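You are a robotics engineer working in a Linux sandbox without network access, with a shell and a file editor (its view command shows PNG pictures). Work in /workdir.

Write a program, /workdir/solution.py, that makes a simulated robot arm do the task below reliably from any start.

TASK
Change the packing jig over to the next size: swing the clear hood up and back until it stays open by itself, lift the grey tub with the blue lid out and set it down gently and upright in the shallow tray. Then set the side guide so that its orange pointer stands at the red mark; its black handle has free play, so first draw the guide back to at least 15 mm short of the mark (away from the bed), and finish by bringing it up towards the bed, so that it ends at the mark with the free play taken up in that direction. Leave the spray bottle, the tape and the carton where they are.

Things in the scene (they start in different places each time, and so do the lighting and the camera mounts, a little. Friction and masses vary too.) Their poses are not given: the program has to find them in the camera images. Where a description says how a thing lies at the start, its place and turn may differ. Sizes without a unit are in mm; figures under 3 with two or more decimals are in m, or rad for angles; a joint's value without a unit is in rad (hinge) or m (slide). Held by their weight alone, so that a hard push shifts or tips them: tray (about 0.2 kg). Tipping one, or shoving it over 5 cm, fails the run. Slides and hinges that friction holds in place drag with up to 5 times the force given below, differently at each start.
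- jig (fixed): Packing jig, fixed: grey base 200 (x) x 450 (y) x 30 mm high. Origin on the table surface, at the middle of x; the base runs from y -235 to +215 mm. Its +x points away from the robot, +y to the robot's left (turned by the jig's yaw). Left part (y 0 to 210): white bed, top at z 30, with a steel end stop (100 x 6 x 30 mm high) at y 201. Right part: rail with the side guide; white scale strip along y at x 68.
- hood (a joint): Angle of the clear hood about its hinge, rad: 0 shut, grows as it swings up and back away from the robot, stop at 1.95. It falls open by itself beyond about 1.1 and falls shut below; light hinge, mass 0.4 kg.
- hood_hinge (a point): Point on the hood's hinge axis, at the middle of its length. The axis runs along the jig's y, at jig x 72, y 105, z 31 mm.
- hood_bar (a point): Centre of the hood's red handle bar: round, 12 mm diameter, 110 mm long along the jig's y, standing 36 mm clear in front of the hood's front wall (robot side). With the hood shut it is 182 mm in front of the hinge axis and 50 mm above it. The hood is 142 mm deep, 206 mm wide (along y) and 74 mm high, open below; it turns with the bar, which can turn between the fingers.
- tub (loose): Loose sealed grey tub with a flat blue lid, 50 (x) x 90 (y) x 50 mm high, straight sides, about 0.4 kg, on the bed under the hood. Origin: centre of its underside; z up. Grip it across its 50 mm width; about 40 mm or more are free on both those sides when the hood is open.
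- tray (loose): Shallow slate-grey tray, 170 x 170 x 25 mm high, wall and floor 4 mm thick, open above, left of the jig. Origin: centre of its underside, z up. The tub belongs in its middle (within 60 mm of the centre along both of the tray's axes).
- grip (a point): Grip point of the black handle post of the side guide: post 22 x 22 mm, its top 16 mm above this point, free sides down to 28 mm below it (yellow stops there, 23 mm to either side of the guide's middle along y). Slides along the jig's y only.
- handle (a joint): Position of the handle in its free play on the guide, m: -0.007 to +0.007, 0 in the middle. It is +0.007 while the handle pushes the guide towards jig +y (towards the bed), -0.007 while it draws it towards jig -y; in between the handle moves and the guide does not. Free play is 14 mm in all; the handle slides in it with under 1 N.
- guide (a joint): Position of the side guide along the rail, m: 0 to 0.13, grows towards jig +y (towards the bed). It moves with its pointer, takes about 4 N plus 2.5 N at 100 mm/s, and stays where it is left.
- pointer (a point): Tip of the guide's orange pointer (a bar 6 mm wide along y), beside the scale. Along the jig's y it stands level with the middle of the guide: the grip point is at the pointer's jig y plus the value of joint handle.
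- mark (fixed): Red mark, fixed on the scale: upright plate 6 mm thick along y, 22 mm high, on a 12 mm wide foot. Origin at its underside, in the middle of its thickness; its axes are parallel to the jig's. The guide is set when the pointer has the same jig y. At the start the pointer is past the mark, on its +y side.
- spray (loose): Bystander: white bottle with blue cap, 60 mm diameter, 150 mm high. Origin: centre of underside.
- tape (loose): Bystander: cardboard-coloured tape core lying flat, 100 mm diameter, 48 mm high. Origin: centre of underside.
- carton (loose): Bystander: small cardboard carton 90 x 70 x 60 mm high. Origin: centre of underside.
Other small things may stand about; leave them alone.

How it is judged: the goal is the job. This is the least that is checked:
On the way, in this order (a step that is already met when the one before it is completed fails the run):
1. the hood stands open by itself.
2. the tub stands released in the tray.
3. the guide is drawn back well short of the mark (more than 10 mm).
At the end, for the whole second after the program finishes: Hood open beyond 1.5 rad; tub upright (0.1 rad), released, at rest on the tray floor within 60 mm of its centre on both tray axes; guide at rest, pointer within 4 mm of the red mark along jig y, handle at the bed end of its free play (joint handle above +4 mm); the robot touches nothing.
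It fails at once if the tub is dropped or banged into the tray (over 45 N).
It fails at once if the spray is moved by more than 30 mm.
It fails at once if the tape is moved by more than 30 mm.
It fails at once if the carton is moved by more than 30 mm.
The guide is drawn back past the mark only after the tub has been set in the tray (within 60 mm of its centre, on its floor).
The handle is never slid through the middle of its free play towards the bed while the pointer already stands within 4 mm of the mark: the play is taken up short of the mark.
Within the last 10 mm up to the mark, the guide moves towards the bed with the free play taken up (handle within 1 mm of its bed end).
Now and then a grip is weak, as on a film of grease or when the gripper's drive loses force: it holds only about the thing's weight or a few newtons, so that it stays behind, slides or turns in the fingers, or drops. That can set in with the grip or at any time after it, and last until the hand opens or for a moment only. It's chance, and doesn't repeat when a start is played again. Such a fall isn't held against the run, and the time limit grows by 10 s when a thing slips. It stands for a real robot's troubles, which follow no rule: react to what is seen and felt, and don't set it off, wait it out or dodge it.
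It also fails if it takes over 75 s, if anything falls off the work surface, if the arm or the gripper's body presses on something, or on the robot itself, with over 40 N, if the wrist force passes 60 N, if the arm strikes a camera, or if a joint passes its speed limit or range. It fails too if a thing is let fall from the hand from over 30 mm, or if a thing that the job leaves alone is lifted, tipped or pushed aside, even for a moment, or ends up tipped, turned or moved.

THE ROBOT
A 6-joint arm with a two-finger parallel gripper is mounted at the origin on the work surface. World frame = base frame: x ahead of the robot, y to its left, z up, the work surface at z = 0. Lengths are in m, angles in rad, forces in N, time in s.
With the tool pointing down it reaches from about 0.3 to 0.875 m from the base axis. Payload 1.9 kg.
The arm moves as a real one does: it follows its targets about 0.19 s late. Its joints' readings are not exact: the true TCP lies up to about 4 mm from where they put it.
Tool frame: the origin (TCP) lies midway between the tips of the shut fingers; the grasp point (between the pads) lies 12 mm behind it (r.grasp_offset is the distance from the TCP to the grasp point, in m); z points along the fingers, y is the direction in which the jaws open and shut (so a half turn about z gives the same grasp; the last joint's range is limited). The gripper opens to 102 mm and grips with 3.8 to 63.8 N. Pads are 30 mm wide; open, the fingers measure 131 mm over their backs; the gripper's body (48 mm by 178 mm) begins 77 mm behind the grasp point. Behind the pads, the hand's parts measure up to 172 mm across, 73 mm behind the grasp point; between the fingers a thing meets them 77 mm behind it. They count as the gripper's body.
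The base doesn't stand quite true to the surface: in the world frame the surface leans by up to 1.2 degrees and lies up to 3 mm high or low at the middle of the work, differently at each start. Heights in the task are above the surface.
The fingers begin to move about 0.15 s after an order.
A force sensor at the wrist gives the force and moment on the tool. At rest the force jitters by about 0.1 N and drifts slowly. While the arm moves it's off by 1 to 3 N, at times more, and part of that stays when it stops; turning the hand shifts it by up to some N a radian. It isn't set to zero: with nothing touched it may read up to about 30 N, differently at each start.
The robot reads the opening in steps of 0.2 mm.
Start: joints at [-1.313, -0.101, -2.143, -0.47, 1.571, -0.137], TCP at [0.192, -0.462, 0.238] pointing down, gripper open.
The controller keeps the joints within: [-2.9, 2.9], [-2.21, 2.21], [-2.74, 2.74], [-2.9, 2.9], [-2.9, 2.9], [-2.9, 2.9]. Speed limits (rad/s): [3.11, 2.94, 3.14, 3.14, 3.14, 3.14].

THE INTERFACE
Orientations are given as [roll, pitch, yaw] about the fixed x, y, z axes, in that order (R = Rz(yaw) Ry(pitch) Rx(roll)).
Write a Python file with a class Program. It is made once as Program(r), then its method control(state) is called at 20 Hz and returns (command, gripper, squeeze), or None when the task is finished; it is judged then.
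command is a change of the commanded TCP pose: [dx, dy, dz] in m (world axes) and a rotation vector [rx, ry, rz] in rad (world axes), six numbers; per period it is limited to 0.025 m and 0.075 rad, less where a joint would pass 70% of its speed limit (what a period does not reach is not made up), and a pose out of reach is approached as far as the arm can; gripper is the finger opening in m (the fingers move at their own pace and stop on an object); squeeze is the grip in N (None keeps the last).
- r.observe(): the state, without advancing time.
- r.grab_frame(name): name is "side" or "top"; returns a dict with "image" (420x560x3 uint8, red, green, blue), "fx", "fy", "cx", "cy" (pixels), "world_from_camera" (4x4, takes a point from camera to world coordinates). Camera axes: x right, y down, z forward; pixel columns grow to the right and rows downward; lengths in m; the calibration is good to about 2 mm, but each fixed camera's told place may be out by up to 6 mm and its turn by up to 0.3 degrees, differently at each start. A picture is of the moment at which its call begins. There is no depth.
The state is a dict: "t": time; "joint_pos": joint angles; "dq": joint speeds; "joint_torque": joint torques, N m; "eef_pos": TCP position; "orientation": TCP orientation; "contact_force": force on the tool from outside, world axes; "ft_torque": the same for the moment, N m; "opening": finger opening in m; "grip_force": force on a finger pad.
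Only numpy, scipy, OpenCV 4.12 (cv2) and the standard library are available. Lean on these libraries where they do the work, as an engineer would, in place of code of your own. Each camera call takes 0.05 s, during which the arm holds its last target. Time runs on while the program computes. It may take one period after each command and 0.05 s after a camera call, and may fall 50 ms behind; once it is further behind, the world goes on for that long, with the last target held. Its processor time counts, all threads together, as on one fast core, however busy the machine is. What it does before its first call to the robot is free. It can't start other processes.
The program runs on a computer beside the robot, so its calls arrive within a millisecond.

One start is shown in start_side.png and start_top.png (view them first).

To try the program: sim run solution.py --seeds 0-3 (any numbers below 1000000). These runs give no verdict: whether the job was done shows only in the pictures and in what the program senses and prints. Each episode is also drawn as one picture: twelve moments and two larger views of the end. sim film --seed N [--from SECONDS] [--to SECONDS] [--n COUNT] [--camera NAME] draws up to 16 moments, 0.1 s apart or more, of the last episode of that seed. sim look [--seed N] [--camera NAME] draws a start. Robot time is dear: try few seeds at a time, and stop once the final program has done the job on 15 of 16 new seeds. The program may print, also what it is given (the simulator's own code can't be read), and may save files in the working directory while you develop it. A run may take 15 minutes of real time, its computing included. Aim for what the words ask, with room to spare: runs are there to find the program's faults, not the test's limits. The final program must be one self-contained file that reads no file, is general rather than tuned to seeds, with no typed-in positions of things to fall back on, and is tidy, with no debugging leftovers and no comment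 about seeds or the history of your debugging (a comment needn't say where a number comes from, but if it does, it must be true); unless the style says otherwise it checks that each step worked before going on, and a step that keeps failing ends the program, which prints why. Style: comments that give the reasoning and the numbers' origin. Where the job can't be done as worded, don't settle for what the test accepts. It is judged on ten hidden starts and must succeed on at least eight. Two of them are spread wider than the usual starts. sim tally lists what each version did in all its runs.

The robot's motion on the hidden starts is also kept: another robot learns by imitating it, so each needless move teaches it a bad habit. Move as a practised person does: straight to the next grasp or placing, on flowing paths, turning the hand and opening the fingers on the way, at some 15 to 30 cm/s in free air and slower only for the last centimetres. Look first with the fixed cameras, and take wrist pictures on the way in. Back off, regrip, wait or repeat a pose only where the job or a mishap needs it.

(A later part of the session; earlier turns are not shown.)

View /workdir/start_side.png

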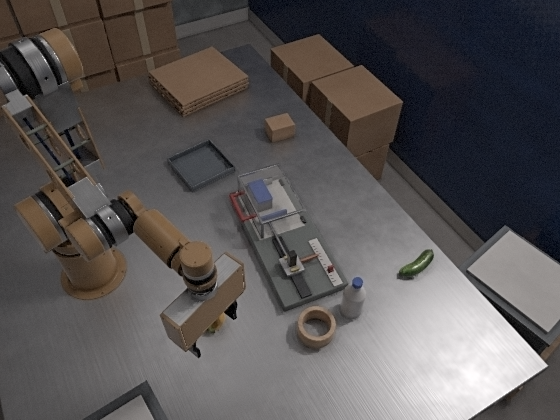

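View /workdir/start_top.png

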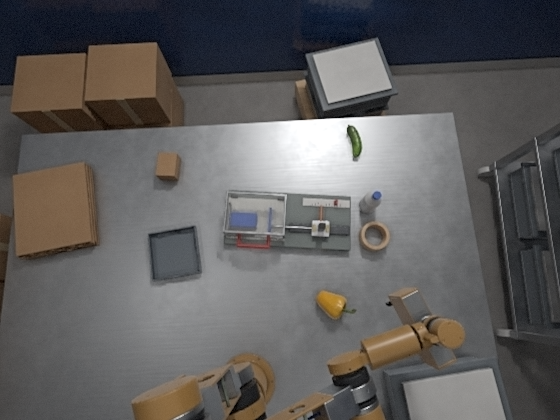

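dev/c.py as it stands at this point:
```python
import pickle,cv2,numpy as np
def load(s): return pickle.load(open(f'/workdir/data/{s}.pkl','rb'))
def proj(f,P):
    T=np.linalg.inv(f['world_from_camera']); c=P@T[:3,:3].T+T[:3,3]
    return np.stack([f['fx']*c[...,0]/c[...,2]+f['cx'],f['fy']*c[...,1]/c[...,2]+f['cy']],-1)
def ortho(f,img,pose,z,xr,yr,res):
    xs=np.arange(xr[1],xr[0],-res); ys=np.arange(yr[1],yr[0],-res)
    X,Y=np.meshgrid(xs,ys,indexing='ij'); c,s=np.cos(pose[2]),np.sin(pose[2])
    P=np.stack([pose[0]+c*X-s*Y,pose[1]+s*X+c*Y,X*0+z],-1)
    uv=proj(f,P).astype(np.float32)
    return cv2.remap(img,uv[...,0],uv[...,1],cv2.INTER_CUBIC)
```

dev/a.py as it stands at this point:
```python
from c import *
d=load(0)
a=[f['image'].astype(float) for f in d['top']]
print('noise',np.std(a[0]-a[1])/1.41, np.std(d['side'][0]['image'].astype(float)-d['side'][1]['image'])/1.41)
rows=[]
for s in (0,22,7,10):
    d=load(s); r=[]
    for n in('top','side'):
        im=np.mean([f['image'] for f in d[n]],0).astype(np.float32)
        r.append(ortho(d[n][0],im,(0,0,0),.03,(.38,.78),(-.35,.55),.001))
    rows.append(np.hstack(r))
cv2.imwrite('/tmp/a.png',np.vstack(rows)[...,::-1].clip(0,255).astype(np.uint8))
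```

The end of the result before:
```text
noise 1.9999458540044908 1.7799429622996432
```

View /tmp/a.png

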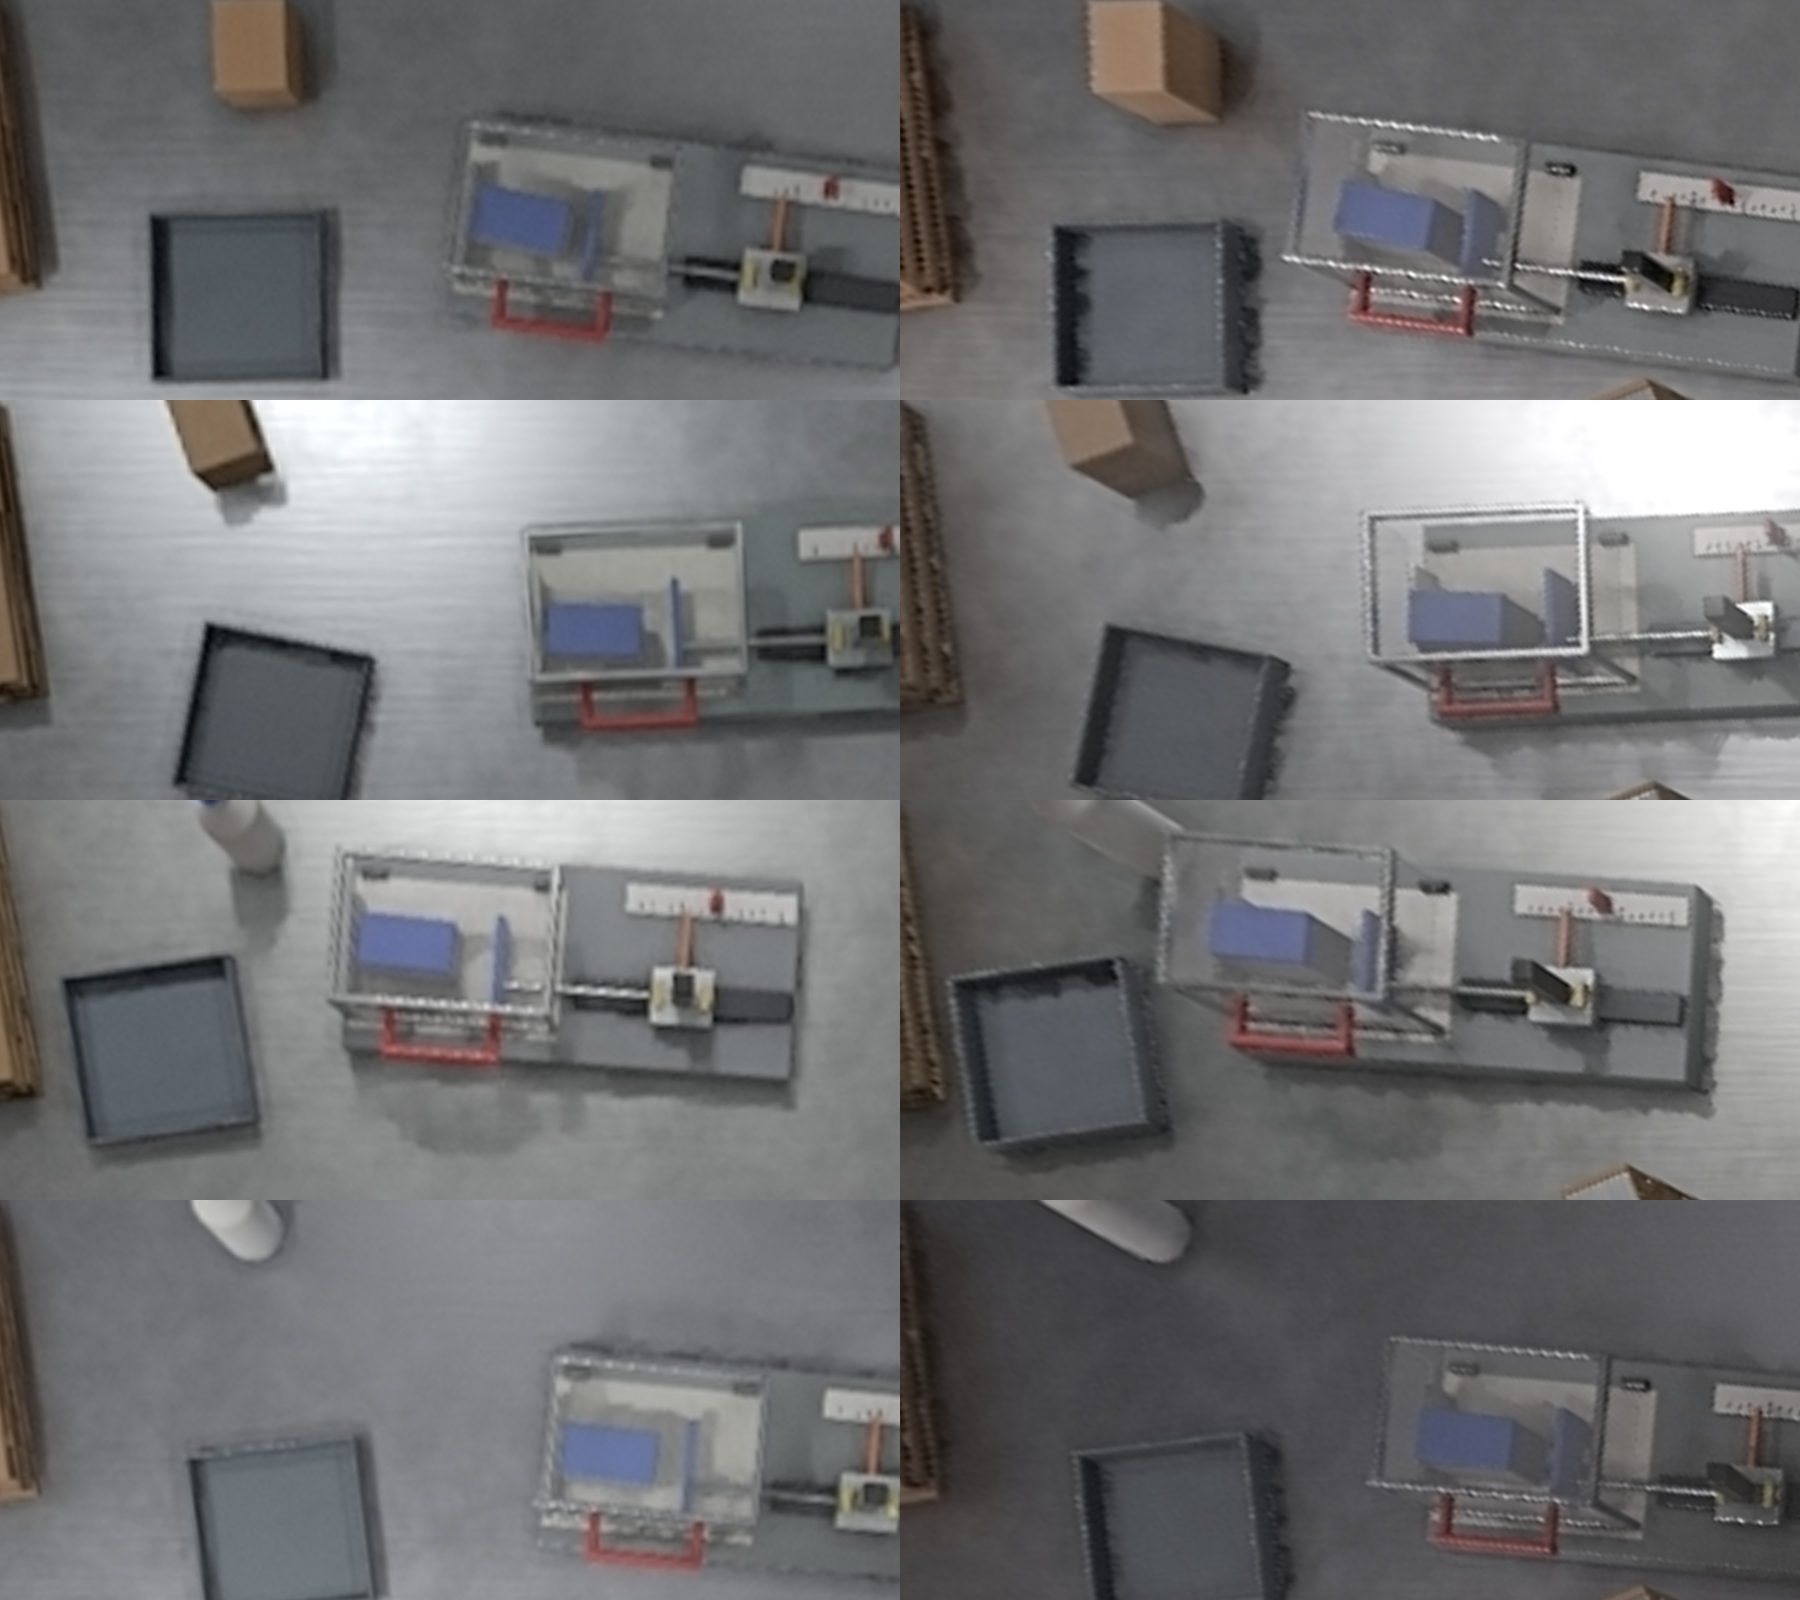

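```bash
cd /workdir; cat > dev/b.py <<'E'
from c import *
from scipy.optimize import minimize
from scipy.ndimage import map_coordinates
def chans(im):
    r,g,b=cv2.split(im); s=r+g+b+30
    return dict(red=(r-g-np.abs(g-b)*1.0)/s*3, lum=np.log(s))
def line(a,b,n,d,step=.003):
    a=np.array(a);b=np.array(b);k=max(2,int(np.linalg.norm(b-a)/step)); P=np.linspace(a,b,k); n=np.array([*n,0])*d
    return np.vstack([P+n,P-n]),np.r_[np.ones(k),-np.ones(k)]
def ridge(a,b,n,d):
    n=np.array([*n,0]); p=line(a+n*d/2,b+n*d/2,-n[:2],d/2); q=line(a-n*d/2,b-n*d/2,n[:2],d/2)
    return np.vstack([p[0],q[0]]),np.r_[p[1],q[1]]
def cat(L): return np.vstack([l[0] for l in L]),np.concatenate([l[1] for l in L])
A=np.array
z=.081
BAR=cat([ridge(A([-.11,.055,z]),A([-.11,.155,z]),(1,0),.011),ridge(A([-.10,.052,z]),A([-.08,.052,z]),(0,1),.011),ridge(A([-.10,.158,z]),A([-.08,.158,z]),(0,1),.011)])
z=.031
def SC(x0=.053,x1=.083,y0=-.23,y1=-.065): return cat([line((x0,y0,z),(x0,y1,z),(1,0),.003),line((x1,y0,z),(x1,y1,z),(-1,0),.003),line((x0,y1,z),(x1,y1,z),(0,-1),.003)])
def tf(p,P):
    c,s=np.cos(p[2]),np.sin(p[2]); return np.stack([p[0]+c*P[:,0]-s*P[:,1],p[1]+s*P[:,0]+c*P[:,1],P[:,2]],1)
def sc(f,I,p,st):
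    uv=proj(f,tf(p,st[0])); return map_coordinates(I,uv.T[::-1],order=1)@st[1]
if __name__=='__main__':
  out={};acc={}
  for s in range(30):
    d=load(s);res=[]
    for n in('top','side'):
        f=d[n][0]; im=np.mean([f['image'] for f in d[n]],0).astype(np.float32); C=chans(cv2.GaussianBlur(im,(0,0),.7))
        if n=='top':
            o=ortho(f,C['red'],(0,0,0),.081,(.3,.7),(-.2,.3),.002); o=cv2.GaussianBlur(o,(0,0),sigmaX=15,sigmaY=3); i,j=np.unravel_index(o.argmax(),o.shape); b=A([.7-i*.002,.3-j*.002])
        def pose(q):
            c,s_=np.cos(q[2]),np.sin(q[2]); return q[0]+.11*c+.105*s_,q[1]+.11*s_-.105*c,q[2]
        S=SC()
        F=lambda q:-(sc(f,C['red'],pose(q),BAR)+sc(f,C['lum'],pose(q),S))
        q=min(([b[0]+dx,b[1]+dy,y] for y in np.arange(-.4,.4,.015) for dx in(-.006,0,.006) for dy in(-.008,0,.008)),key=F)
        r=minimize(F,q,method='Nelder-Mead',options=dict(initial_simplex=np.vstack([q,q+np.diag([.003,.003,.01])]),xatol=1e-4))
        p=pose(r.x);res.append(r.x);out[s,n]=p
        for zz in(.031,.05,.06,.081,.1):
            acc.setdefault((n,zz),[]).append(ortho(f,im,p,zz,(-.14,.13),(-.26,.24),.0005))
    print(s,np.round(res[0],3),np.round((res[1]-res[0])*1000,1))
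  pickle.dump(out,open('/tmp/poses.pkl','wb'))
  def grid(a):
    a=(np.mean(a,0)[...,::-1]*1.3).clip(0,255).astype(np.uint8).copy()
    for x in range(-140,130,20): cv2.line(a,(0,(130-x)*2),(8,(130-x)*2),(0,255,255));cv2.putText(a,str(x),(10,(130-x)*2+4),0,.35,(0,255,255))
    for y in range(-240,240,20): cv2.line(a,((240-y)*2,0),((240-y)*2,8),(0,255,255));cv2.putText(a,str(y),((240-y)*2-12,20),0,.35,(0,255,255))
    return a
  cv2.imwrite('/tmp/a.png',np.vstack([np.hstack([grid(acc[n,zz]) for n in('top','side')]) for zz in(.031,.06,.081)]))
E
python3 dev/b.py
```

View /tmp/a.png

```text
0 [ 0.446 -0.003 -0.132] [-5.2 -0.5 -4. ]
1 [0.499 0.105 0.106] [ -0.1 -11.4   4.2]
2 [ 0.474  0.024 -0.107] [ 3.6  3.8 11.3]
3 [0.477 0.022 0.037] [ 0.5 -2.1 10.6]
4 [ 0.47  -0.058 -0.12 ] [-0.9 -1.  10.5]
5 [ 0.428 -0.081 -0.067] [1.5 3.8 3.8]
6 [ 0.464 -0.022 -0.037] [4.9 8.9 0.1]
7 [ 0.512  0.101 -0.053] [-1.   8.3 -2.5]
8 [0.441 0.087 0.071] [-1.8 -3.4  1.7]
9 [ 0.431 -0.094  0.066] [-14.2   3.    9.1]
10 [ 0.417 -0.091 -0.099] [ 5.  10.3  1.8]
11 [ 0.443  0.067 -0.122] [ 7.5  4.3 12.5]
12 [ 0.513  0.065 -0.078] [-4.3  0.2 13.5]
13 [ 0.492  0.105 -0.066] [-13.6  -8.1   6. ]
14 [0.467 0.009 0.11 ] [-2.4 -6.6  9. ]
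15 [ 0.481 -0.027 -0.117] [-2.9 -2.4 -1.5]
16 [ 0.427  0.043 -0.035] [8.4 4.5 6.7]
17 [ 0.446  0.015 -0.039] [ 7.3 -4.1 -1.1]
18 [ 0.505  0.121 -0.109] [1.3 8.5 5.6]
19 [ 0.522  0.048 -0.108] [ 0.8 -0.1  2.2]
20 [0.438 0.031 0.015] [0.1 2.9 2.8]
21 [ 0.476 -0.039 -0.1  ] [-13.7  -8.9  10.4]
22 [ 0.449 -0.09   0.05 ] [3.6 4.  0.7]
23 [ 0.426 -0.056 -0.093] [-8.7  4.2 12.2]
24 [ 0.455 -0.063  0.001] [  0.6 -14.7  17.8]
25 [ 0.479  0.033 -0.03 ] [9.6 7.1 1.3]
26 [ 0.404 -0.12   0.047] [ 6.2 -5.1 11.1]
27 [ 0.419 -0.106 -0.028] [-8.6  2.6 -6.7]
28 [ 0.533  0.069 -0.103] [-0.6 -0.1 -5.1]
29 [ 0.463  0.012 -0.05 ] [-2.6  0.6  5.9]
```

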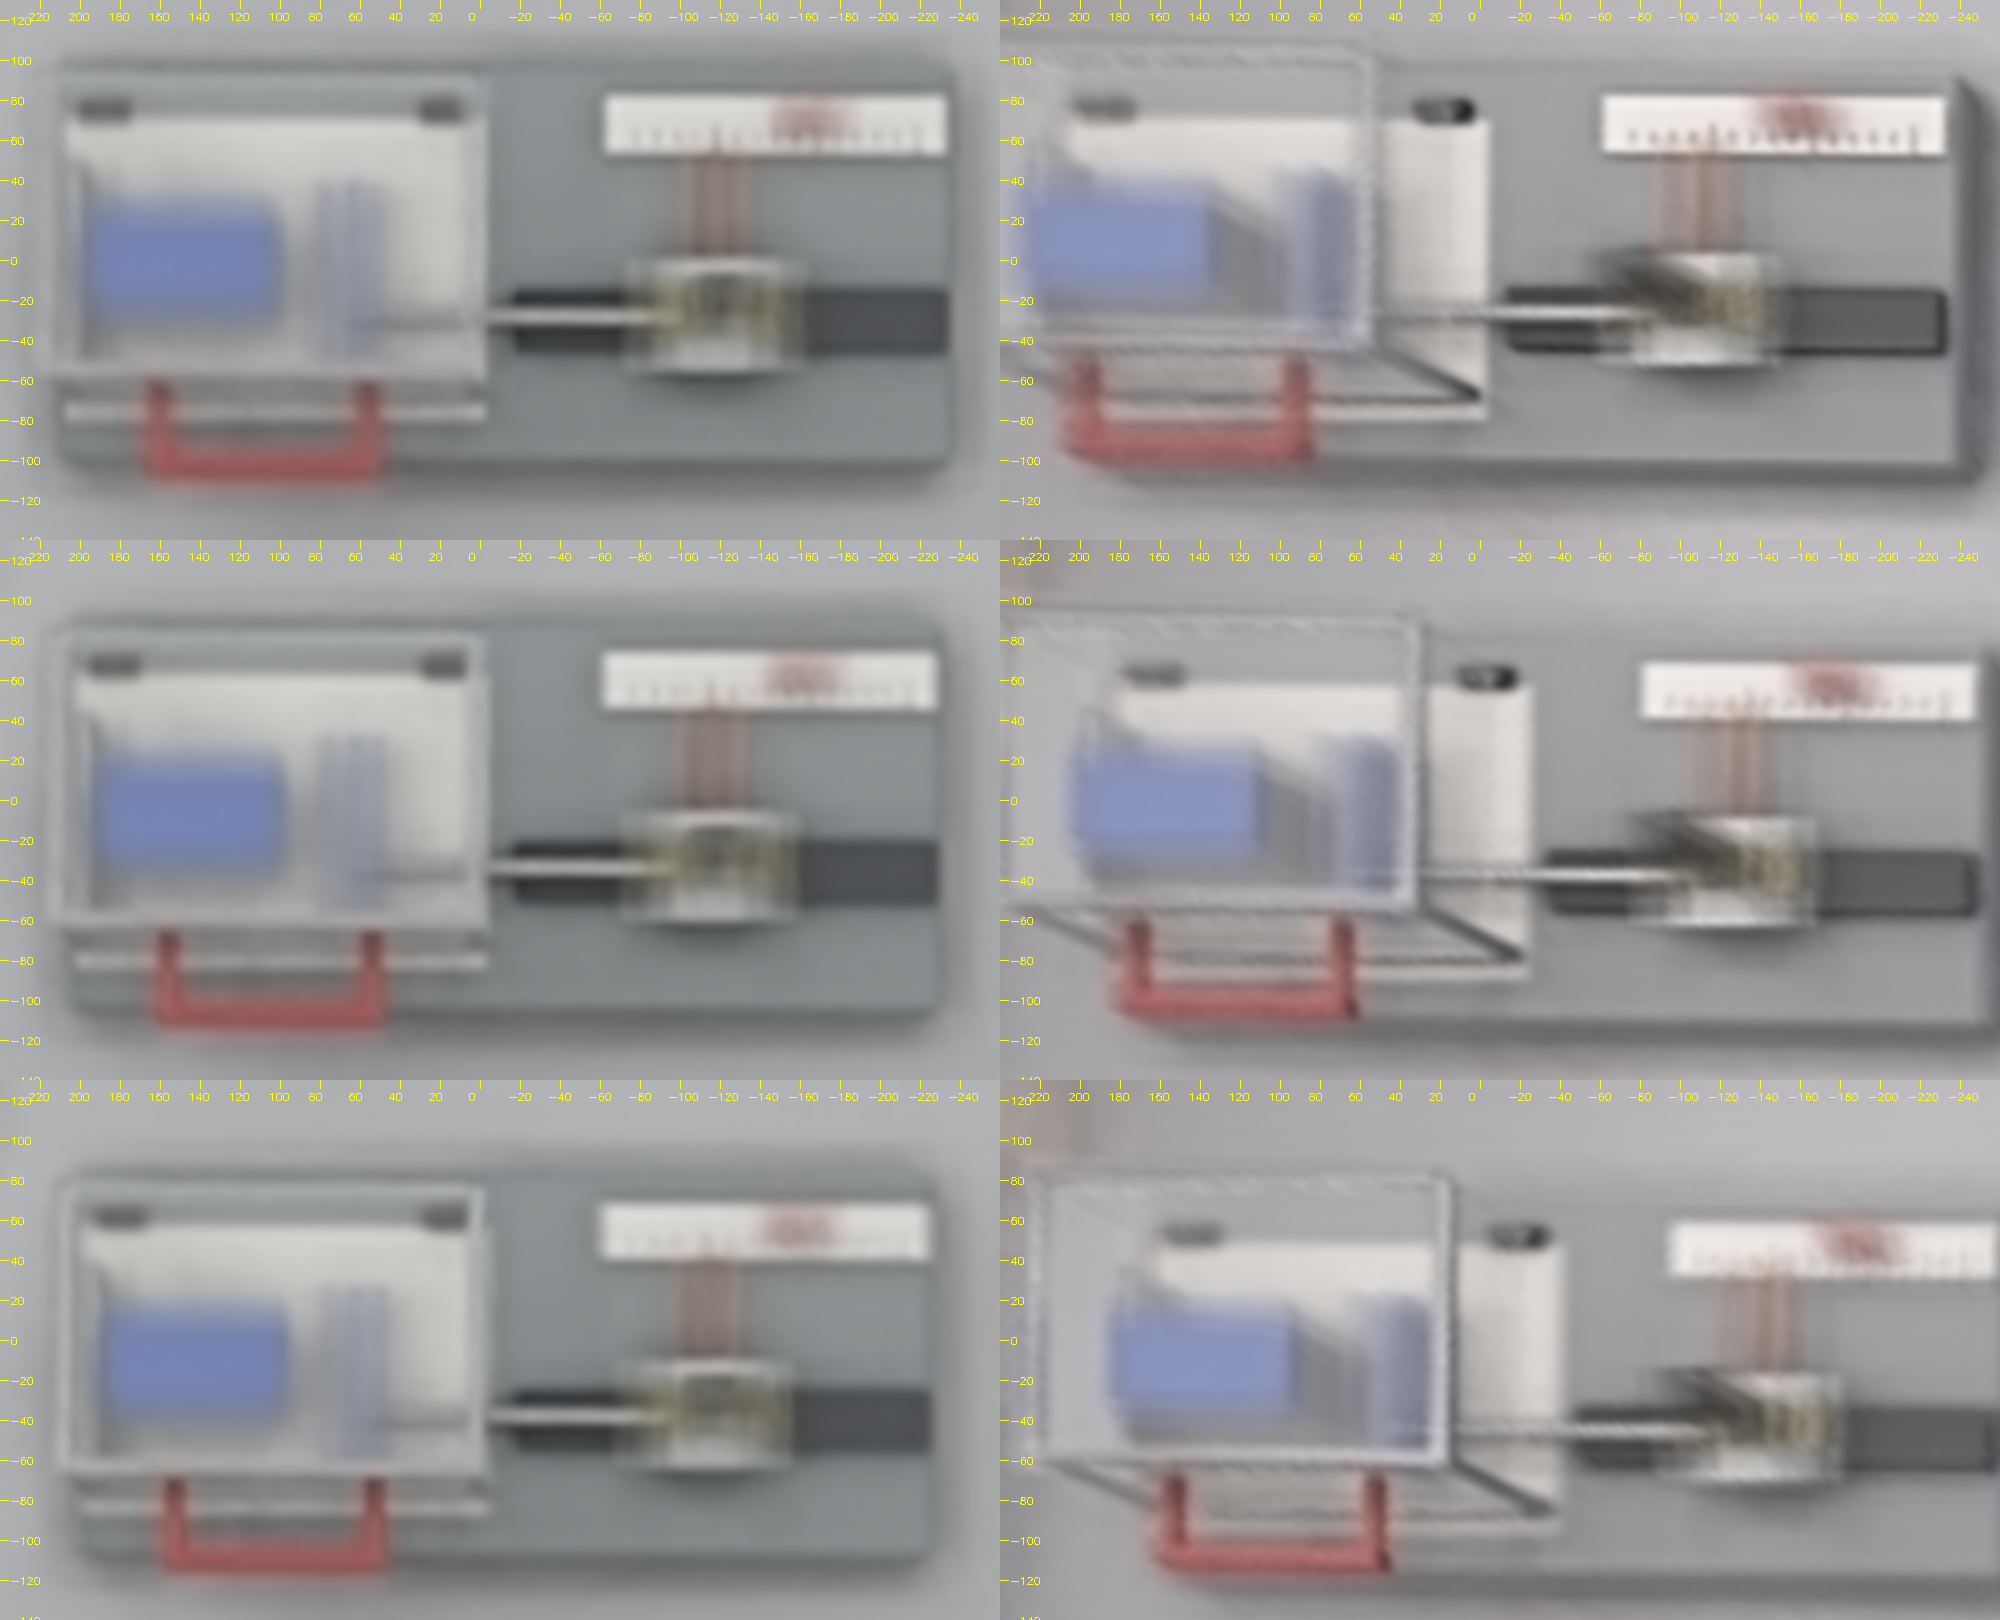

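```bash
cd /workdir; cat > dev/g.py <<'E'
from b import *
poses=pickle.load(open('/tmp/poses.pkl','rb'))
z=.031
def box(x0,x1,y0,y1,z,sgn=1):
    P,w=cat([line((x0,y0,z),(x0,y1,z),(1,0),.003),line((x1,y0,z),(x1,y1,z),(-1,0),.003),line((x0,y1,z),(x1,y1,z),(0,-1),.003,.0015),line((x0,y0,z),(x1,y0,z),(0,1),.003,.0015)]);return P,w*sgn
S=box(.053,.083,-.233,-.063,.031)
acc={};R=[]
for s in range(30):
    d=load(s);row=[]
    for n in('top','side'):
        f=d[n][0]; im=np.mean([f['image'] for f in d[n]],0).astype(np.float32); C=chans(cv2.GaussianBlur(im,(0,0),.7)); p=A(poses[s,n])
        r=minimize(lambda q:-sc(f,C['lum'],(*q,p[2]),S),p[:2],method='Nelder-Mead',options=dict(initial_simplex=np.vstack([p[:2],p[:2]+np.eye(2)*.002]),xatol=5e-5)); p[:2]=r.x
        r_,g_,b_=cv2.split(im)
        def pk(I,z,xr):
            o=ortho(f,I,p,z,xr,(-.22,-.07),.0005).mean(0); o-=np.median(o); k=o.argmax(); w=np.clip(o-.3*o[k],0,None); w[abs(np.arange(len(o))-k)>30]=0
            return -.07-.0005*(w@np.arange(len(o)))/w.sum()
        yp=pk(r_-b_,.045,(.01,.045)); ym=pk(r_-g_,.045,(.062,.082)); row+=[yp,ym]
        if n=='top': y0=yp;m0=ym
        for key,yy in(('p',y0),('m',m0)):
          for zz in(.045,.06,.11) if key=='p' else (.045,):
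            acc.setdefault((n,key,zz),[]).append(ortho(f,im,p,zz,(-.07,.1),(yy-.08,yy+.07999),.00025)[:680,:640])
    R.append(row)
R=A(R)*1000; print(R.round(1)); print('ptr side-top',(R[:,2]-R[:,0]).mean(),(R[:,2]-R[:,0]).std(),'mark',(R[:,3]-R[:,1]).mean(),(R[:,3]-R[:,1]).std())
def grid(a):
    a=(np.mean(a,0)[...,::-1]*1.3).clip(0,255).astype(np.uint8).copy()
    for x in range(-70,100,10): cv2.line(a,(0,(100-x)*4),(8,(100-x)*4),(0,255,255));cv2.putText(a,str(x),(10,(100-x)*4+4),0,.35,(0,255,255))
    for y in range(-80,80,10): cv2.line(a,((80-y)*4,0),((80-y)*4,8),(0,255,255));cv2.putText(a,str(y),((80-y)*4-8,20),0,.35,(0,255,255))
    return a
cv2.imwrite('/tmp/a.png',np.vstack([np.hstack([grid(acc[n,k,zz]) for k,zz in(('m',.045),('p',.045),('p',.11))]) for n in('top','side')]))
E
python3 dev/g.py
```

View /tmp/a.png

```text
[[-104.5 -150.  -103.8 -151.3]
 [-122.8 -167.7 -120.4 -167.6]
 [-117.8 -156.1 -116.8 -157.3]
 [-117.7 -167.1 -115.4 -165.5]
 [-119.1 -169.2 -117.7 -169.6]
 [-119.3 -168.9 -117.2 -168.8]
 [-134.1 -160.5 -131.7 -160.9]
 [-124.3 -152.2 -123.4 -150.9]
 [-127.1 -170.  -125.8 -169.7]
 [-133.3 -149.7 -131.7 -149.6]
 [-114.6 -177.2 -112.8 -177.7]
 [-110.6 -149.8 -110.6 -150.8]
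 [-129.2 -174.9 -128.3 -175.7]
 [-129.9 -149.1 -128.8 -149.8]
 [-112.4 -165.3 -109.7 -163.1]
 [-116.6 -179.7 -113.7 -179. ]
 [-127.  -182.8 -126.1 -182.4]
 [-130.4 -168.1 -129.1 -169.2]
 [-103.1 -163.6 -101.6 -163.4]
 [-119.5 -158.2 -118.4 -158.2]
 [-121.7 -179.9 -122.1 -180.1]
 [ -98.9 -147.   -93.1 -142.8]
 [-116.2 -146.5 -114.6 -145.4]
 [-131.5 -153.8 -128.9 -153.1]
 [-102.4 -161.8 -100.1 -161.9]
 [-122.5 -176.7 -119.8 -176.4]
 [-102.1 -162.4  -99.9 -163.3]
 [-104.3 -155.2 -103.1 -154.9]
 [-105.8 -172.5 -105.  -172.1]
 [ -98.9 -180.9  -98.  -179.4]]
ptr side-top 1.6703372609427924 1.090367128351542 mark 0.23311753948291974 1.1212762687396123
```

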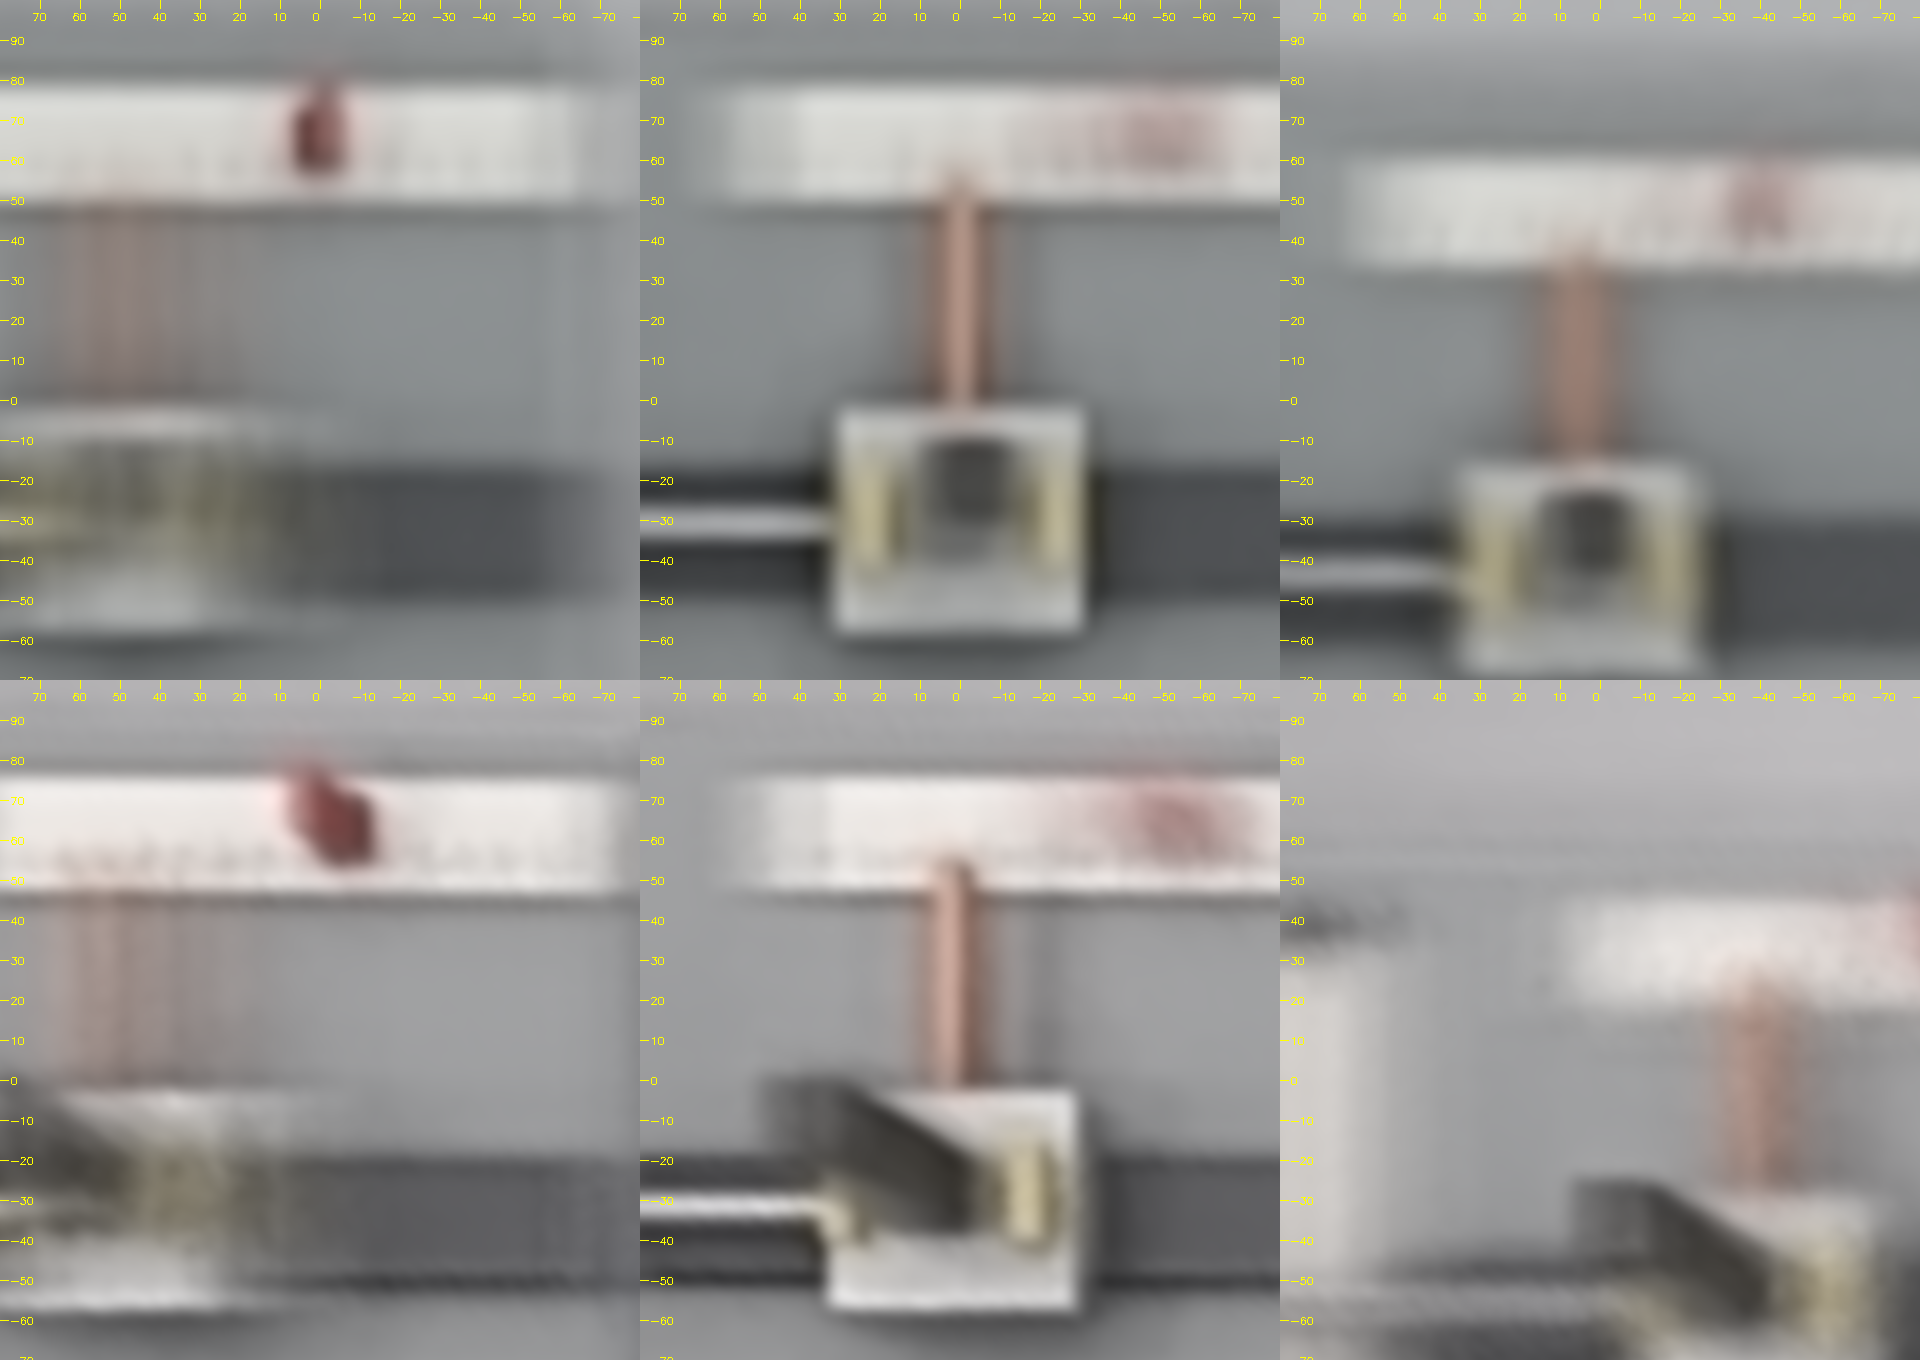

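```bash
cd /workdir; cat > dev/vision.py <<'E'
"""Change the packing jig over: open the hood, move the tub to the tray, set the side guide.

The fixed cameras find the jig, and everything else is measured in the jig's frame as each
camera sees it, so that camera's calibration error drops out. The few millimetres left between
pictures and arm are felt out as the fingers close. Lengths are in m, angles in rad, forces in N.
"""
import cv2
import numpy as np
from scipy.ndimage import map_coordinates
from scipy.optimize import minimize
from scipy.spatial.transform import Rotation, Slerp

# Jig frame, from the task description.
BED_Z = 0.030
HINGE = np.array([0.072, 0.105, 0.031])
BAR_ARM = np.array([-0.182, 0.0, 0.050])    # hinge to bar, hood shut
BAR_WIDTH = 0.012
HOOD_STOP = 1.95
TUB_WIDTH, TUB_LENGTH, TUB_HEIGHT = 0.050, 0.090, 0.050
TRAY_SIDE, TRAY_RIM, TRAY_FLOOR = 0.170, 0.025, 0.004
POST_WIDTH = 0.022
PLAY = 0.014

# Jig frame, measured in rectified pictures averaged over many starts. The heights are those at
# which the two cameras agree.
SCALE_BOX = (0.053, 0.083, -0.233, -0.063, 0.031)   # x from, x to, y from, y to, z
RAIL_BOX = (-0.047, -0.015, -0.232, -0.180, 0.035)  # the end that the guide leaves bare at first
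BAR_STRUT_Y = 0.050                                 # the bar's two struts, from its middle
POST_X, GRIP_Z = -0.031, 0.086
POINTER_X, POINTER_Z = (0.015, 0.048), 0.047
MARK_X, MARK_Z = (0.058, 0.078), 0.045


class Failure(Exception):
    """A step that cannot be done; the message says why."""


# ---------------------------------------------------------------------------------------------
# Vision. A stencil is a set of 3-D points with weights: laid on a colour channel, its weighted
# sum is the mean contrast across the edges it describes, and peaks where the thing really is.
# ---------------------------------------------------------------------------------------------

def place(pose, points):
    """Carry points from the frame at pose (x, y, yaw) to that frame's parent."""
    c, s = np.cos(pose[2]), np.sin(pose[2])
    return np.asarray(points) @ np.array([[c, s, 0], [-s, c, 0], [0, 0, 1]]) + [*pose[:2], 0]


def edge(a, b, high, low):
    """Stencil along a-b that expects a higher value at offset high than at offset low."""
    line = np.linspace(a, b, max(2, round(np.linalg.norm(np.subtract(b, a)) / 0.003)))
    return np.vstack([line + high, line + low]), np.repeat([1.0, -1.0], len(line))


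def join(parts):
    points, weights = (np.concatenate(column) for column in zip(*parts))
    return points, 2 * weights / np.abs(weights).sum()


def box(x0, x1, y0, y1, z, inside=0.003, outside=0.003, sides=4):
    """Stencil for a level rectangle; 3 mm is about a pixel. sides=3 leaves out the one at y1."""
    corners = np.array([[x0, y1, z], [x0, y0, z], [x1, y0, z], [x1, y1, z], [x0, y1, z]])
    inward = np.array([[1, 0, 0], [0, 1, 0], [-1, 0, 0], [0, -1, 0]])
    return join([edge(corners[i], corners[i + 1], inside * inward[i], -outside * inward[i])
                 for i in range(sides)])


def bar_at(angle):
    """Centre of the hood's bar in the jig frame."""
    return HINGE + Rotation.from_rotvec([0, angle, 0]).apply(BAR_ARM)


def bar_stencil(angle):
    """The red bar and its struts against what lies a bar's width to either side."""
    centre, (ex, ey, ez) = bar_at(angle), np.eye(3)
    to_hood = Rotation.from_rotvec([0, angle, 0]).apply(ex)
    parts = []
    for side in (-1, 1):
        strut = centre + side * BAR_STRUT_Y * ey
        parts.append(edge(centre - BAR_STRUT_Y * ey, centre + BAR_STRUT_Y * ey,
                          0, side * BAR_WIDTH * ex))
        parts += [edge(strut + 0.010 * to_hood, strut + 0.030 * to_hood, 0, way * BAR_WIDTH * ey)
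                  for way in (-1, 1)]
    return join(parts)


def lid_stencil(z):
    return box(-TUB_WIDTH / 2, TUB_WIDTH / 2, -TUB_LENGTH / 2, TUB_LENGTH / 2, z)


def polish(score, start, steps):
    """Climb from start to the nearest peak of score."""
    simplex = np.vstack([start, start + np.diag(steps)])
    return minimize(lambda p: -score(p), start, method="Nelder-Mead",
                    options={"initial_simplex": simplex, "xatol": 2e-4, "fatol": 1e-3}).x


class View:
    """One picture, addressed by points in the frame at pose (x, y, yaw)."""

    def __init__(self, frame, pose=(0.0, 0.0, 0.0)):
        self.pose = np.array(pose)
        self.intrinsics = np.array([[frame["fx"], 0, frame["cx"]], [0, frame["fy"], frame["cy"]],
                                    [0, 0, 1]])
        self.projection = self.intrinsics @ np.linalg.inv(frame["world_from_camera"])[:3]
        r, g, b = cv2.split(cv2.GaussianBlur(frame["image"].astype(np.float32), (0, 0), 0.7))
        # Ratios and logarithms do not depend on how bright the light is; the added 10 keeps
        # the noise of dark pixels down.
        grey = (r + g + b) / 3 + 10
        self.channels = {"light": np.log(grey), "dark": -np.log(grey),
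                         "red": (r - g - np.abs(g - b)) / grey,
                         "warm": (r - b) / grey, "blue": (b - (r + g) / 2) / grey}

    def sample(self, channel, points):
        pixels = place(self.pose, points) @ self.projection[:, :3].T + self.projection[:, 3]
        rows_columns = [pixels[..., 1] / pixels[..., 2], pixels[..., 0] / pixels[..., 2]]
        return map_coordinates(self.channels[channel], rows_columns, order=1, mode="nearest")

    def score(self, channel, stencil, pose=(0.0, 0.0, 0.0)):
        return self.sample(channel, place(pose, stencil[0])) @ stencil[1]

    def rectify(self, channel, xs, ys, z):
        return self.sample(channel, np.stack(np.meshgrid(xs, ys, [z], indexing="ij"), -1)[:, :, 0])
E
cat >> dev/vision.py <<'E'

    def search(self, terms, x_range, y_range, yaws, combine=np.sum):
        """Best pose, on a 4 mm grid, of a thing made of (channel, level stencil) terms."""
        cell = 0.004
        xs, ys = np.arange(*x_range, cell), np.arange(*y_range, cell)
        keys = [(channel, points[0, 2]) for channel, (points, _) in terms]
        planes = {key: cv2.GaussianBlur(self.rectify(key[0], xs, ys, key[1]), (0, 0), 0.7)
                  for key in set(keys)}
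        best, best_pose = -np.inf, None
        for yaw in yaws:
            responses = []
            for key, (_, (points, weights)) in zip(keys, terms):
                cells = np.rint(place((0, 0, yaw), points)[:, :2] / cell).astype(int)
                half = np.abs(cells).max(axis=0)
                kernel = np.zeros(2 * half + 1, np.float32)
                np.add.at(kernel, tuple((cells + half).T), weights)
                responses.append(cv2.filter2D(planes[key], -1, kernel,
                                              borderType=cv2.BORDER_REPLICATE))
            _, peak, _, (j, i) = cv2.minMaxLoc(combine(responses, axis=0))
            if peak > best:
                best, best_pose = peak, np.array([xs[i], ys[j], yaw])
        return best_pose, best


def find_jig(top, side):
    """The jig's pose as each camera sees it, from the red bar, white scale and black rail."""
    terms = [("red", bar_stencil(0.0)), ("light", box(*SCALE_BOX)),
             ("dark", box(*RAIL_BOX, sides=3))]

    def fit(view, start):
        pose = polish(lambda p: sum(view.score(*term, p) for term in terms), start,
                      [0.003, 0.003, 0.01])
        contrast = [view.score(*term, pose) for term in terms]
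        return pose, contrast

    # Searched over the arm's reach, with the jig's +x pointing roughly away from the robot.
    rough, _ = top.search(terms, (0.2, 0.95), (-0.6, 0.5), np.arange(-0.6, 0.61, 0.03), np.min)
    top_pose, c1 = fit(top, rough)
    # The cameras' errors can add up to 2 cm, more than the stencil's pull.
    shifts = np.arange(-0.024, 0.025, 0.004)
    rough = max((top_pose + [dx, dy, 0] for dx in shifts for dy in shifts),
                key=lambda p: sum(side.score(*term, p) for term in terms))
    side_pose, c2 = fit(side, rough)
    return top_pose, side_pose, c1, c2


def find_tray(view):
    """Centre of the tray, left of the jig: a square darker than the table on all four sides."""
    h = TRAY_SIDE / 2
    points, weights = box(-h, h, -h, h, TRAY_RIM, inside=0.004, outside=0.008)
    sides = [("dark", (p, 4 * w)) for p, w in zip(np.split(points, 4), np.split(weights, 4))]
    return view.search(sides, (-0.4, 0.35), (0.18, 0.8), np.arange(0, np.pi / 2, 0.07), np.min)


def find_lid(view, z, x_range, y_range, yaws):
    stencil = lid_stencil(z)
    rough, _ = view.search([("blue", stencil)], x_range, y_range, yaws)
    pose = polish(lambda p: view.score("blue", stencil, p), rough, [0.003, 0.003, 0.05])
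    return pose, view.score("blue", stencil, pose)


def find_stripe(view, channel, x_range, z):
    """Jig y of a coloured stripe that runs across the scale's length, and its contrast."""
    ys = np.arange(SCALE_BOX[2] - 0.005, SCALE_BOX[3], 0.0005)
    profile = view.rectify(channel, np.arange(*x_range, 0.002), ys, z).mean(axis=0)
    profile -= np.median(profile)
    peak = profile.argmax()
    weights = np.clip(profile - 0.3 * profile[peak], 0, None) * (np.abs(ys - ys[peak]) < 0.015)
    return np.average(ys, weights=weights + 1e-12), profile[peak]
E
cat > dev/tv.py <<'E'
from vision import *
from c import load
import time
np.set_printoptions(suppress=True,linewidth=250,precision=2)
cv2.setNumThreads(1)
D=[];ims=[]
for s in range(30):
    d=load(s); t=time.time(); V=[View(d[n][0]) for n in('top','side')]
    a,b,c1,c2=find_jig(*V); V[0].pose=a;V[1].pose=b; t1=time.time()
    tr=[find_tray(v) for v in V]; t2=time.time()
    li=[find_lid(v,.08,(-.08,.08),(.05,.23),np.arange(-.4,.41,.1)) for v in V]
    p=[find_stripe(v,'warm',POINTER_X,POINTER_Z) for v in V]; m=[find_stripe(v,'red',MARK_X,MARK_Z) for v in V]
    print(s,(b-a)*1e3,np.array(c1+c2),'tray',(tr[0][0][:2]*1e3).round(),((tr[1][0]-tr[0][0])[:2]*1e3).round(),np.array([tr[0][1],tr[1][1]]),'lid',(li[0][0]*1e3).round(),((li[1][0]-li[0][0])*1e3).round(),np.array([li[0][1],li[1][1]]),'pm',np.array([p[1][0]-p[0][0],m[1][0]-m[0][0]])*1e3,np.array([p[0][1],p[1][1],m[0][1],m[1][1]]))
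    D.append([*(b-a),p[1][0]-p[0][0],m[1][0]-m[0][0],p[1][0]-p[0][0]-m[1][0]+m[0][0],*(li[1][0]-li[0][0])])
print(np.mean(D,0)*1e3,np.std(D,0)*1e3,t1-t,t2-t1,time.time()-t2)
E
python3 dev/tv.py
```

```text
0 [-5.98 -2.58 -3.58] [0.33 0.27 0.28 0.24 0.25 0.39] tray [-112.  420.] [ 0. -8.] [0.29 0.08] lid [-10. 146. -91.] [-2. -2. -3.] [0.12 0.09] pm [ 3.44 -0.88] [0.32 0.31 0.28 0.44]
1 [  0.73 -13.1   -2.09] [0.29 0.23 0.18 0.24 0.27 0.25] tray [-52. 396.] [  0. -12.] [0.2 0.1] lid [-11. 141.  21.] [ -1.  -3. -22.] [0.12 0.09] pm [ 1.59 -2.05] [0.31 0.3  0.27 0.41]
2 [4.05 0.13 5.85] [0.27 0.26 0.42 0.23 0.2  0.36] tray [-124.  440.] [0. 0.] [0.5  0.25] lid [-16. 142. -69.] [ 1.  2. -3.] [0.11 0.06] pm [4.11 0.45] [0.27 0.27 0.24 0.41]
3 [-0.33 -1.83 -3.03] [0.29 0.24 0.32 0.25 0.03 0.16] tray [-20. 468.] [ 0. -8.] [0.36 0.3 ] lid [ -5. 142.  15.] [ -0.  -5. -28.] [0.1  0.05] pm [3.99 1.04] [0.25 0.15 0.22 0.35]
4 [-0.11 -1.58  6.7 ] [0.3  0.19 0.28 0.27 0.23 0.37] tray [-92. 412.] [ -8. -12.] [0.21 0.06] lid [ -4. 144.  -8.] [-0. -4.  2.] [0.11 0.08] pm [-0.05 -2.8 ] [0.3  0.27 0.24 0.34]
5 [ 1.56 -1.59 -3.58] [0.3  0.32 0.34 0.21 0.32 0.41] tray [-72. 412.] [-304. -116.] [0.27 0.06] lid [-20. 142. -52.] [-2.  4.  8.] [0.13 0.09] pm [ 4.18 -0.08] [0.33 0.34 0.31 0.44]
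6 [ 4.88  6.13 -4.46] [0.24 0.23 0.21 0.29 0.25 0.38] tray [-52. 452.] [ -44. -144.] [0.16 0.05] lid [ -8. 143.  57.] [-1.  0. -6.] [0.08 0.07] pm [ 2.75 -1.61] [0.29 0.32 0.28 0.47]
7 [-1.58  4.35 -9.01] [0.28 0.19 0.26 0.23 0.11 0.2 ] tray [-120.  396.] [ 16. 124.] [0.15 0.09] lid [ -4. 145. -55.] [-1.  1.  4.] [0.12 0.09] pm [4.2  2.41] [0.26 0.22 0.24 0.19]
8 [-1.58 -5.03  0.54] [0.33 0.26 0.32 0.24 0.28 0.41] tray [ -4. 396.] [ -4. -20.] [0.21 0.08] lid [-19. 144. -42.] [-1. -5. -3.] [0.12 0.08] pm [ 0.02 -1.48] [0.3  0.27 0.2  0.37]
9 [-13.69   2.14   7.01] [0.31 0.27 0.29 0.19 0.28 0.33] tray [ -8. 456.] [-4. -8.] [0.34 0.13] lid [-21. 144. -65.] [ -0.  -4. -27.] [0.12 0.08] pm [ 1.62 -1.89] [0.33 0.29 0.22 0.27]
10 [ 4.73  5.84 -2.43] [0.26 0.26 0.18 0.22 0.31 0.17] tray [-112.  464.] [  44. -140.] [0.12 0.04] lid [-12. 145. -25.] [-2.  1.  5.] [0.11 0.09] pm [ 1.77 -2.44] [0.31 0.28 0.27 0.29]
11 [8.38 3.12 6.31] [0.29 0.24 0.3  0.21 0.24 0.32] tray [-152.  420.] [ 4. -8.] [0.21 0.07] lid [ -2. 143.  -9.] [ 0. -3.  4.] [0.13 0.09] pm [ 0.22 -1.06] [0.3  0.28 0.22 0.29]
12 [-3.25 -2.97  9.03] [0.29 0.23 0.35 0.24 0.2  0.48] tray [-108.  380.] [ -4. -16.] [0.25 0.13] lid [ -5. 144.   0.] [ 1. -2. -6.] [0.12 0.09] pm [4.13 1.15] [0.27 0.26 0.21 0.36]
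13 [-12.96  -9.61   2.4 ] [0.21 0.23 0.27 0.25 0.23 0.31] tray [-88. 392.] [ 4. -8.] [0.4 0.3] lid [ -4. 145.  30.] [ 0. -2. 13.] [0.1  0.08] pm [3.24 0.01] [0.25 0.28 0.23 0.45]
14 [-1.79 -6.16  2.56] [0.34 0.19 0.23 0.24 0.19 0.38] tray [-72. 448.] [ -4. -16.] [0.26 0.13] lid [-12. 145. -84.] [-1. -6. -6.] [0.12 0.09] pm [ 0.59 -1.05] [0.26 0.24 0.21 0.37]
15 [-3.37 -6.7  -0.85] [0.23 0.16 0.14 0.26 0.28 0.38] tray [-204.  408.] [488. 296.] [0.22 0.05] lid [-13. 145.  58.] [  1.  -1. -11.] [0.11 0.11] pm [ 1.26 -1.38] [0.22 0.3  0.1  0.36]
16 [8.82 3.24 3.84] [0.34 0.26 0.36 0.28 0.27 0.57] tray [-52. 448.] [  84. -100.] [0.1  0.04] lid [-21. 145.  27.] [ -0.  -5. -16.] [0.14 0.11] pm [ 0.4  -1.34] [0.31 0.3  0.25 0.42]
17 [ 6.89 -8.25 -6.58] [0.26 0.21 0.3  0.24 0.2  0.44] tray [-76. 428.] [ 12. 132.] [0.23 0.08] lid [ -7. 141.  15.] [-2.  2.  3.] [0.11 0.09] pm [5.13 0.84] [0.28 0.32 0.25 0.47]
18 [ 1.26  5.74 -2.33] [0.29 0.24 0.26 0.27 0.23 0.42] tray [-48. 384.] [0. 0.] [0.2  0.08] lid [-12. 141.  25.] [-1.  3. -2.] [0.11 0.07] pm [2.18 0.72] [0.29 0.31 0.22 0.4 ]
19 [ 0.18 -6.63 -3.73] [0.24 0.25 0.25 0.23 0.22 0.44] tray [-92. 392.] [-24. 140.] [0.15 0.04] lid [-16. 144. -23.] [-0.  2. -2.] [0.1  0.09] pm [3.32 0.77] [0.27 0.29 0.22 0.38]
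20 [0.06 3.19 0.14] [0.31 0.25 0.25 0.26 0.27 0.45] tray [-116.  448.] [ -8. -28.] [0.23 0.06] lid [ -7. 146. -57.] [ -2. -10.  15.] [0.13 0.11] pm [ 0.28 -1.41] [0.3  0.32 0.28 0.41]
21 [-13.78  -8.31  -2.41] [0.2  0.21 0.28 0.28 0.04 0.22] tray [-108.  428.] [  0. -20.] [0.21 0.23] lid [ -3. 148.  26.] [  0.  -7. -13.] [0.07 0.08] pm [ 2.96 -0.18] [0.27 0.25 0.2  0.34]
22 [ 2.45  1.71 -4.01] [0.3  0.24 0.32 0.17 0.06 0.08] tray [-96. 472.] [-4. -8.] [0.26 0.14] lid [-20. 146. -53.] [ -2.  -2. -29.] [0.12 0.07] pm [3.66 1.13] [0.3  0.1  0.23 0.05]
23 [-7.04  4.84  8.31] [0.32 0.22 0.2  0.29 0.27 0.33] tray [-160.  396.] [  0. -12.] [0.27 0.17] lid [ -7. 146. -23.] [ -0.  -6. -18.] [0.13 0.11] pm [ 0.87 -2.1 ] [0.3  0.33 0.18 0.37]
24 [  1.98 -14.7    9.13] [0.26 0.32 0.36 0.22 0.24 0.33] tray [-36. 440.] [4. 0.] [0.39 0.28] lid [ -8. 143. -11.] [  3.   1. -21.] [0.09 0.06] pm [ 4.58 -0.82] [0.3  0.29 0.26 0.4 ]
25 [ 9.82  4.3  -2.89] [0.25 0.12 0.21 0.23 0.17 0.38] tray [-124.  460.] [ 40. 104.] [0.2  0.05] lid [-18. 143.  42.] [-1. -3. 16.] [0.09 0.08] pm [ 0.83 -2.29] [0.2  0.26 0.15 0.35]
26 [ 7.09 -3.9   5.78] [0.27 0.23 0.2  0.31 0.28 0.32] tray [-80. 444.] [ -4. -12.] [0.18 0.1 ] lid [-10. 143. -20.] [-2. -4. -4.] [0.1  0.08] pm [ 2.77 -2.13] [0.3  0.3  0.28 0.48]
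27 [ -9.13  -0.58 -17.37] [0.27 0.23 0.32 0.29 0.19 0.36] tray [-136.  432.] [-8. -8.] [0.14 0.11] lid [-13. 146. -68.] [-2. -2. 10.] [0.13 0.11] pm [3.06 0.26] [0.28 0.32 0.29 0.44]
28 [-1.28 -3.83 -7.06] [0.29 0.18 0.25 0.26 0.19 0.4 ] tray [-96. 384.] [  0. -16.] [0.2  0.11] lid [-11. 146.  40.] [  0.  -5. -12.] [0.11 0.09] pm [ 0.86 -0.29] [0.28 0.3  0.26 0.42]
29 [-3.01  2.21 -1.98] [0.32 0.32 0.23 0.16 0.08 0.11] tray [-72. 400.] [ 0. -8.] [0.44 0.32] lid [-21. 143.  -2.] [-1. -7. 12.] [0.1  0.03] pm [2.26 1.13] [0.29 0.12 0.26 0.17]
[-0.53 -1.68 -0.33  2.34 -0.58  2.92 -0.74 -2.33 -4.62] [ 6.23  5.62  5.93  1.53  1.33  1.16  1.23  3.37 12.69] 0.49913978576660156 0.3931610584259033 0.024944305419921875
```

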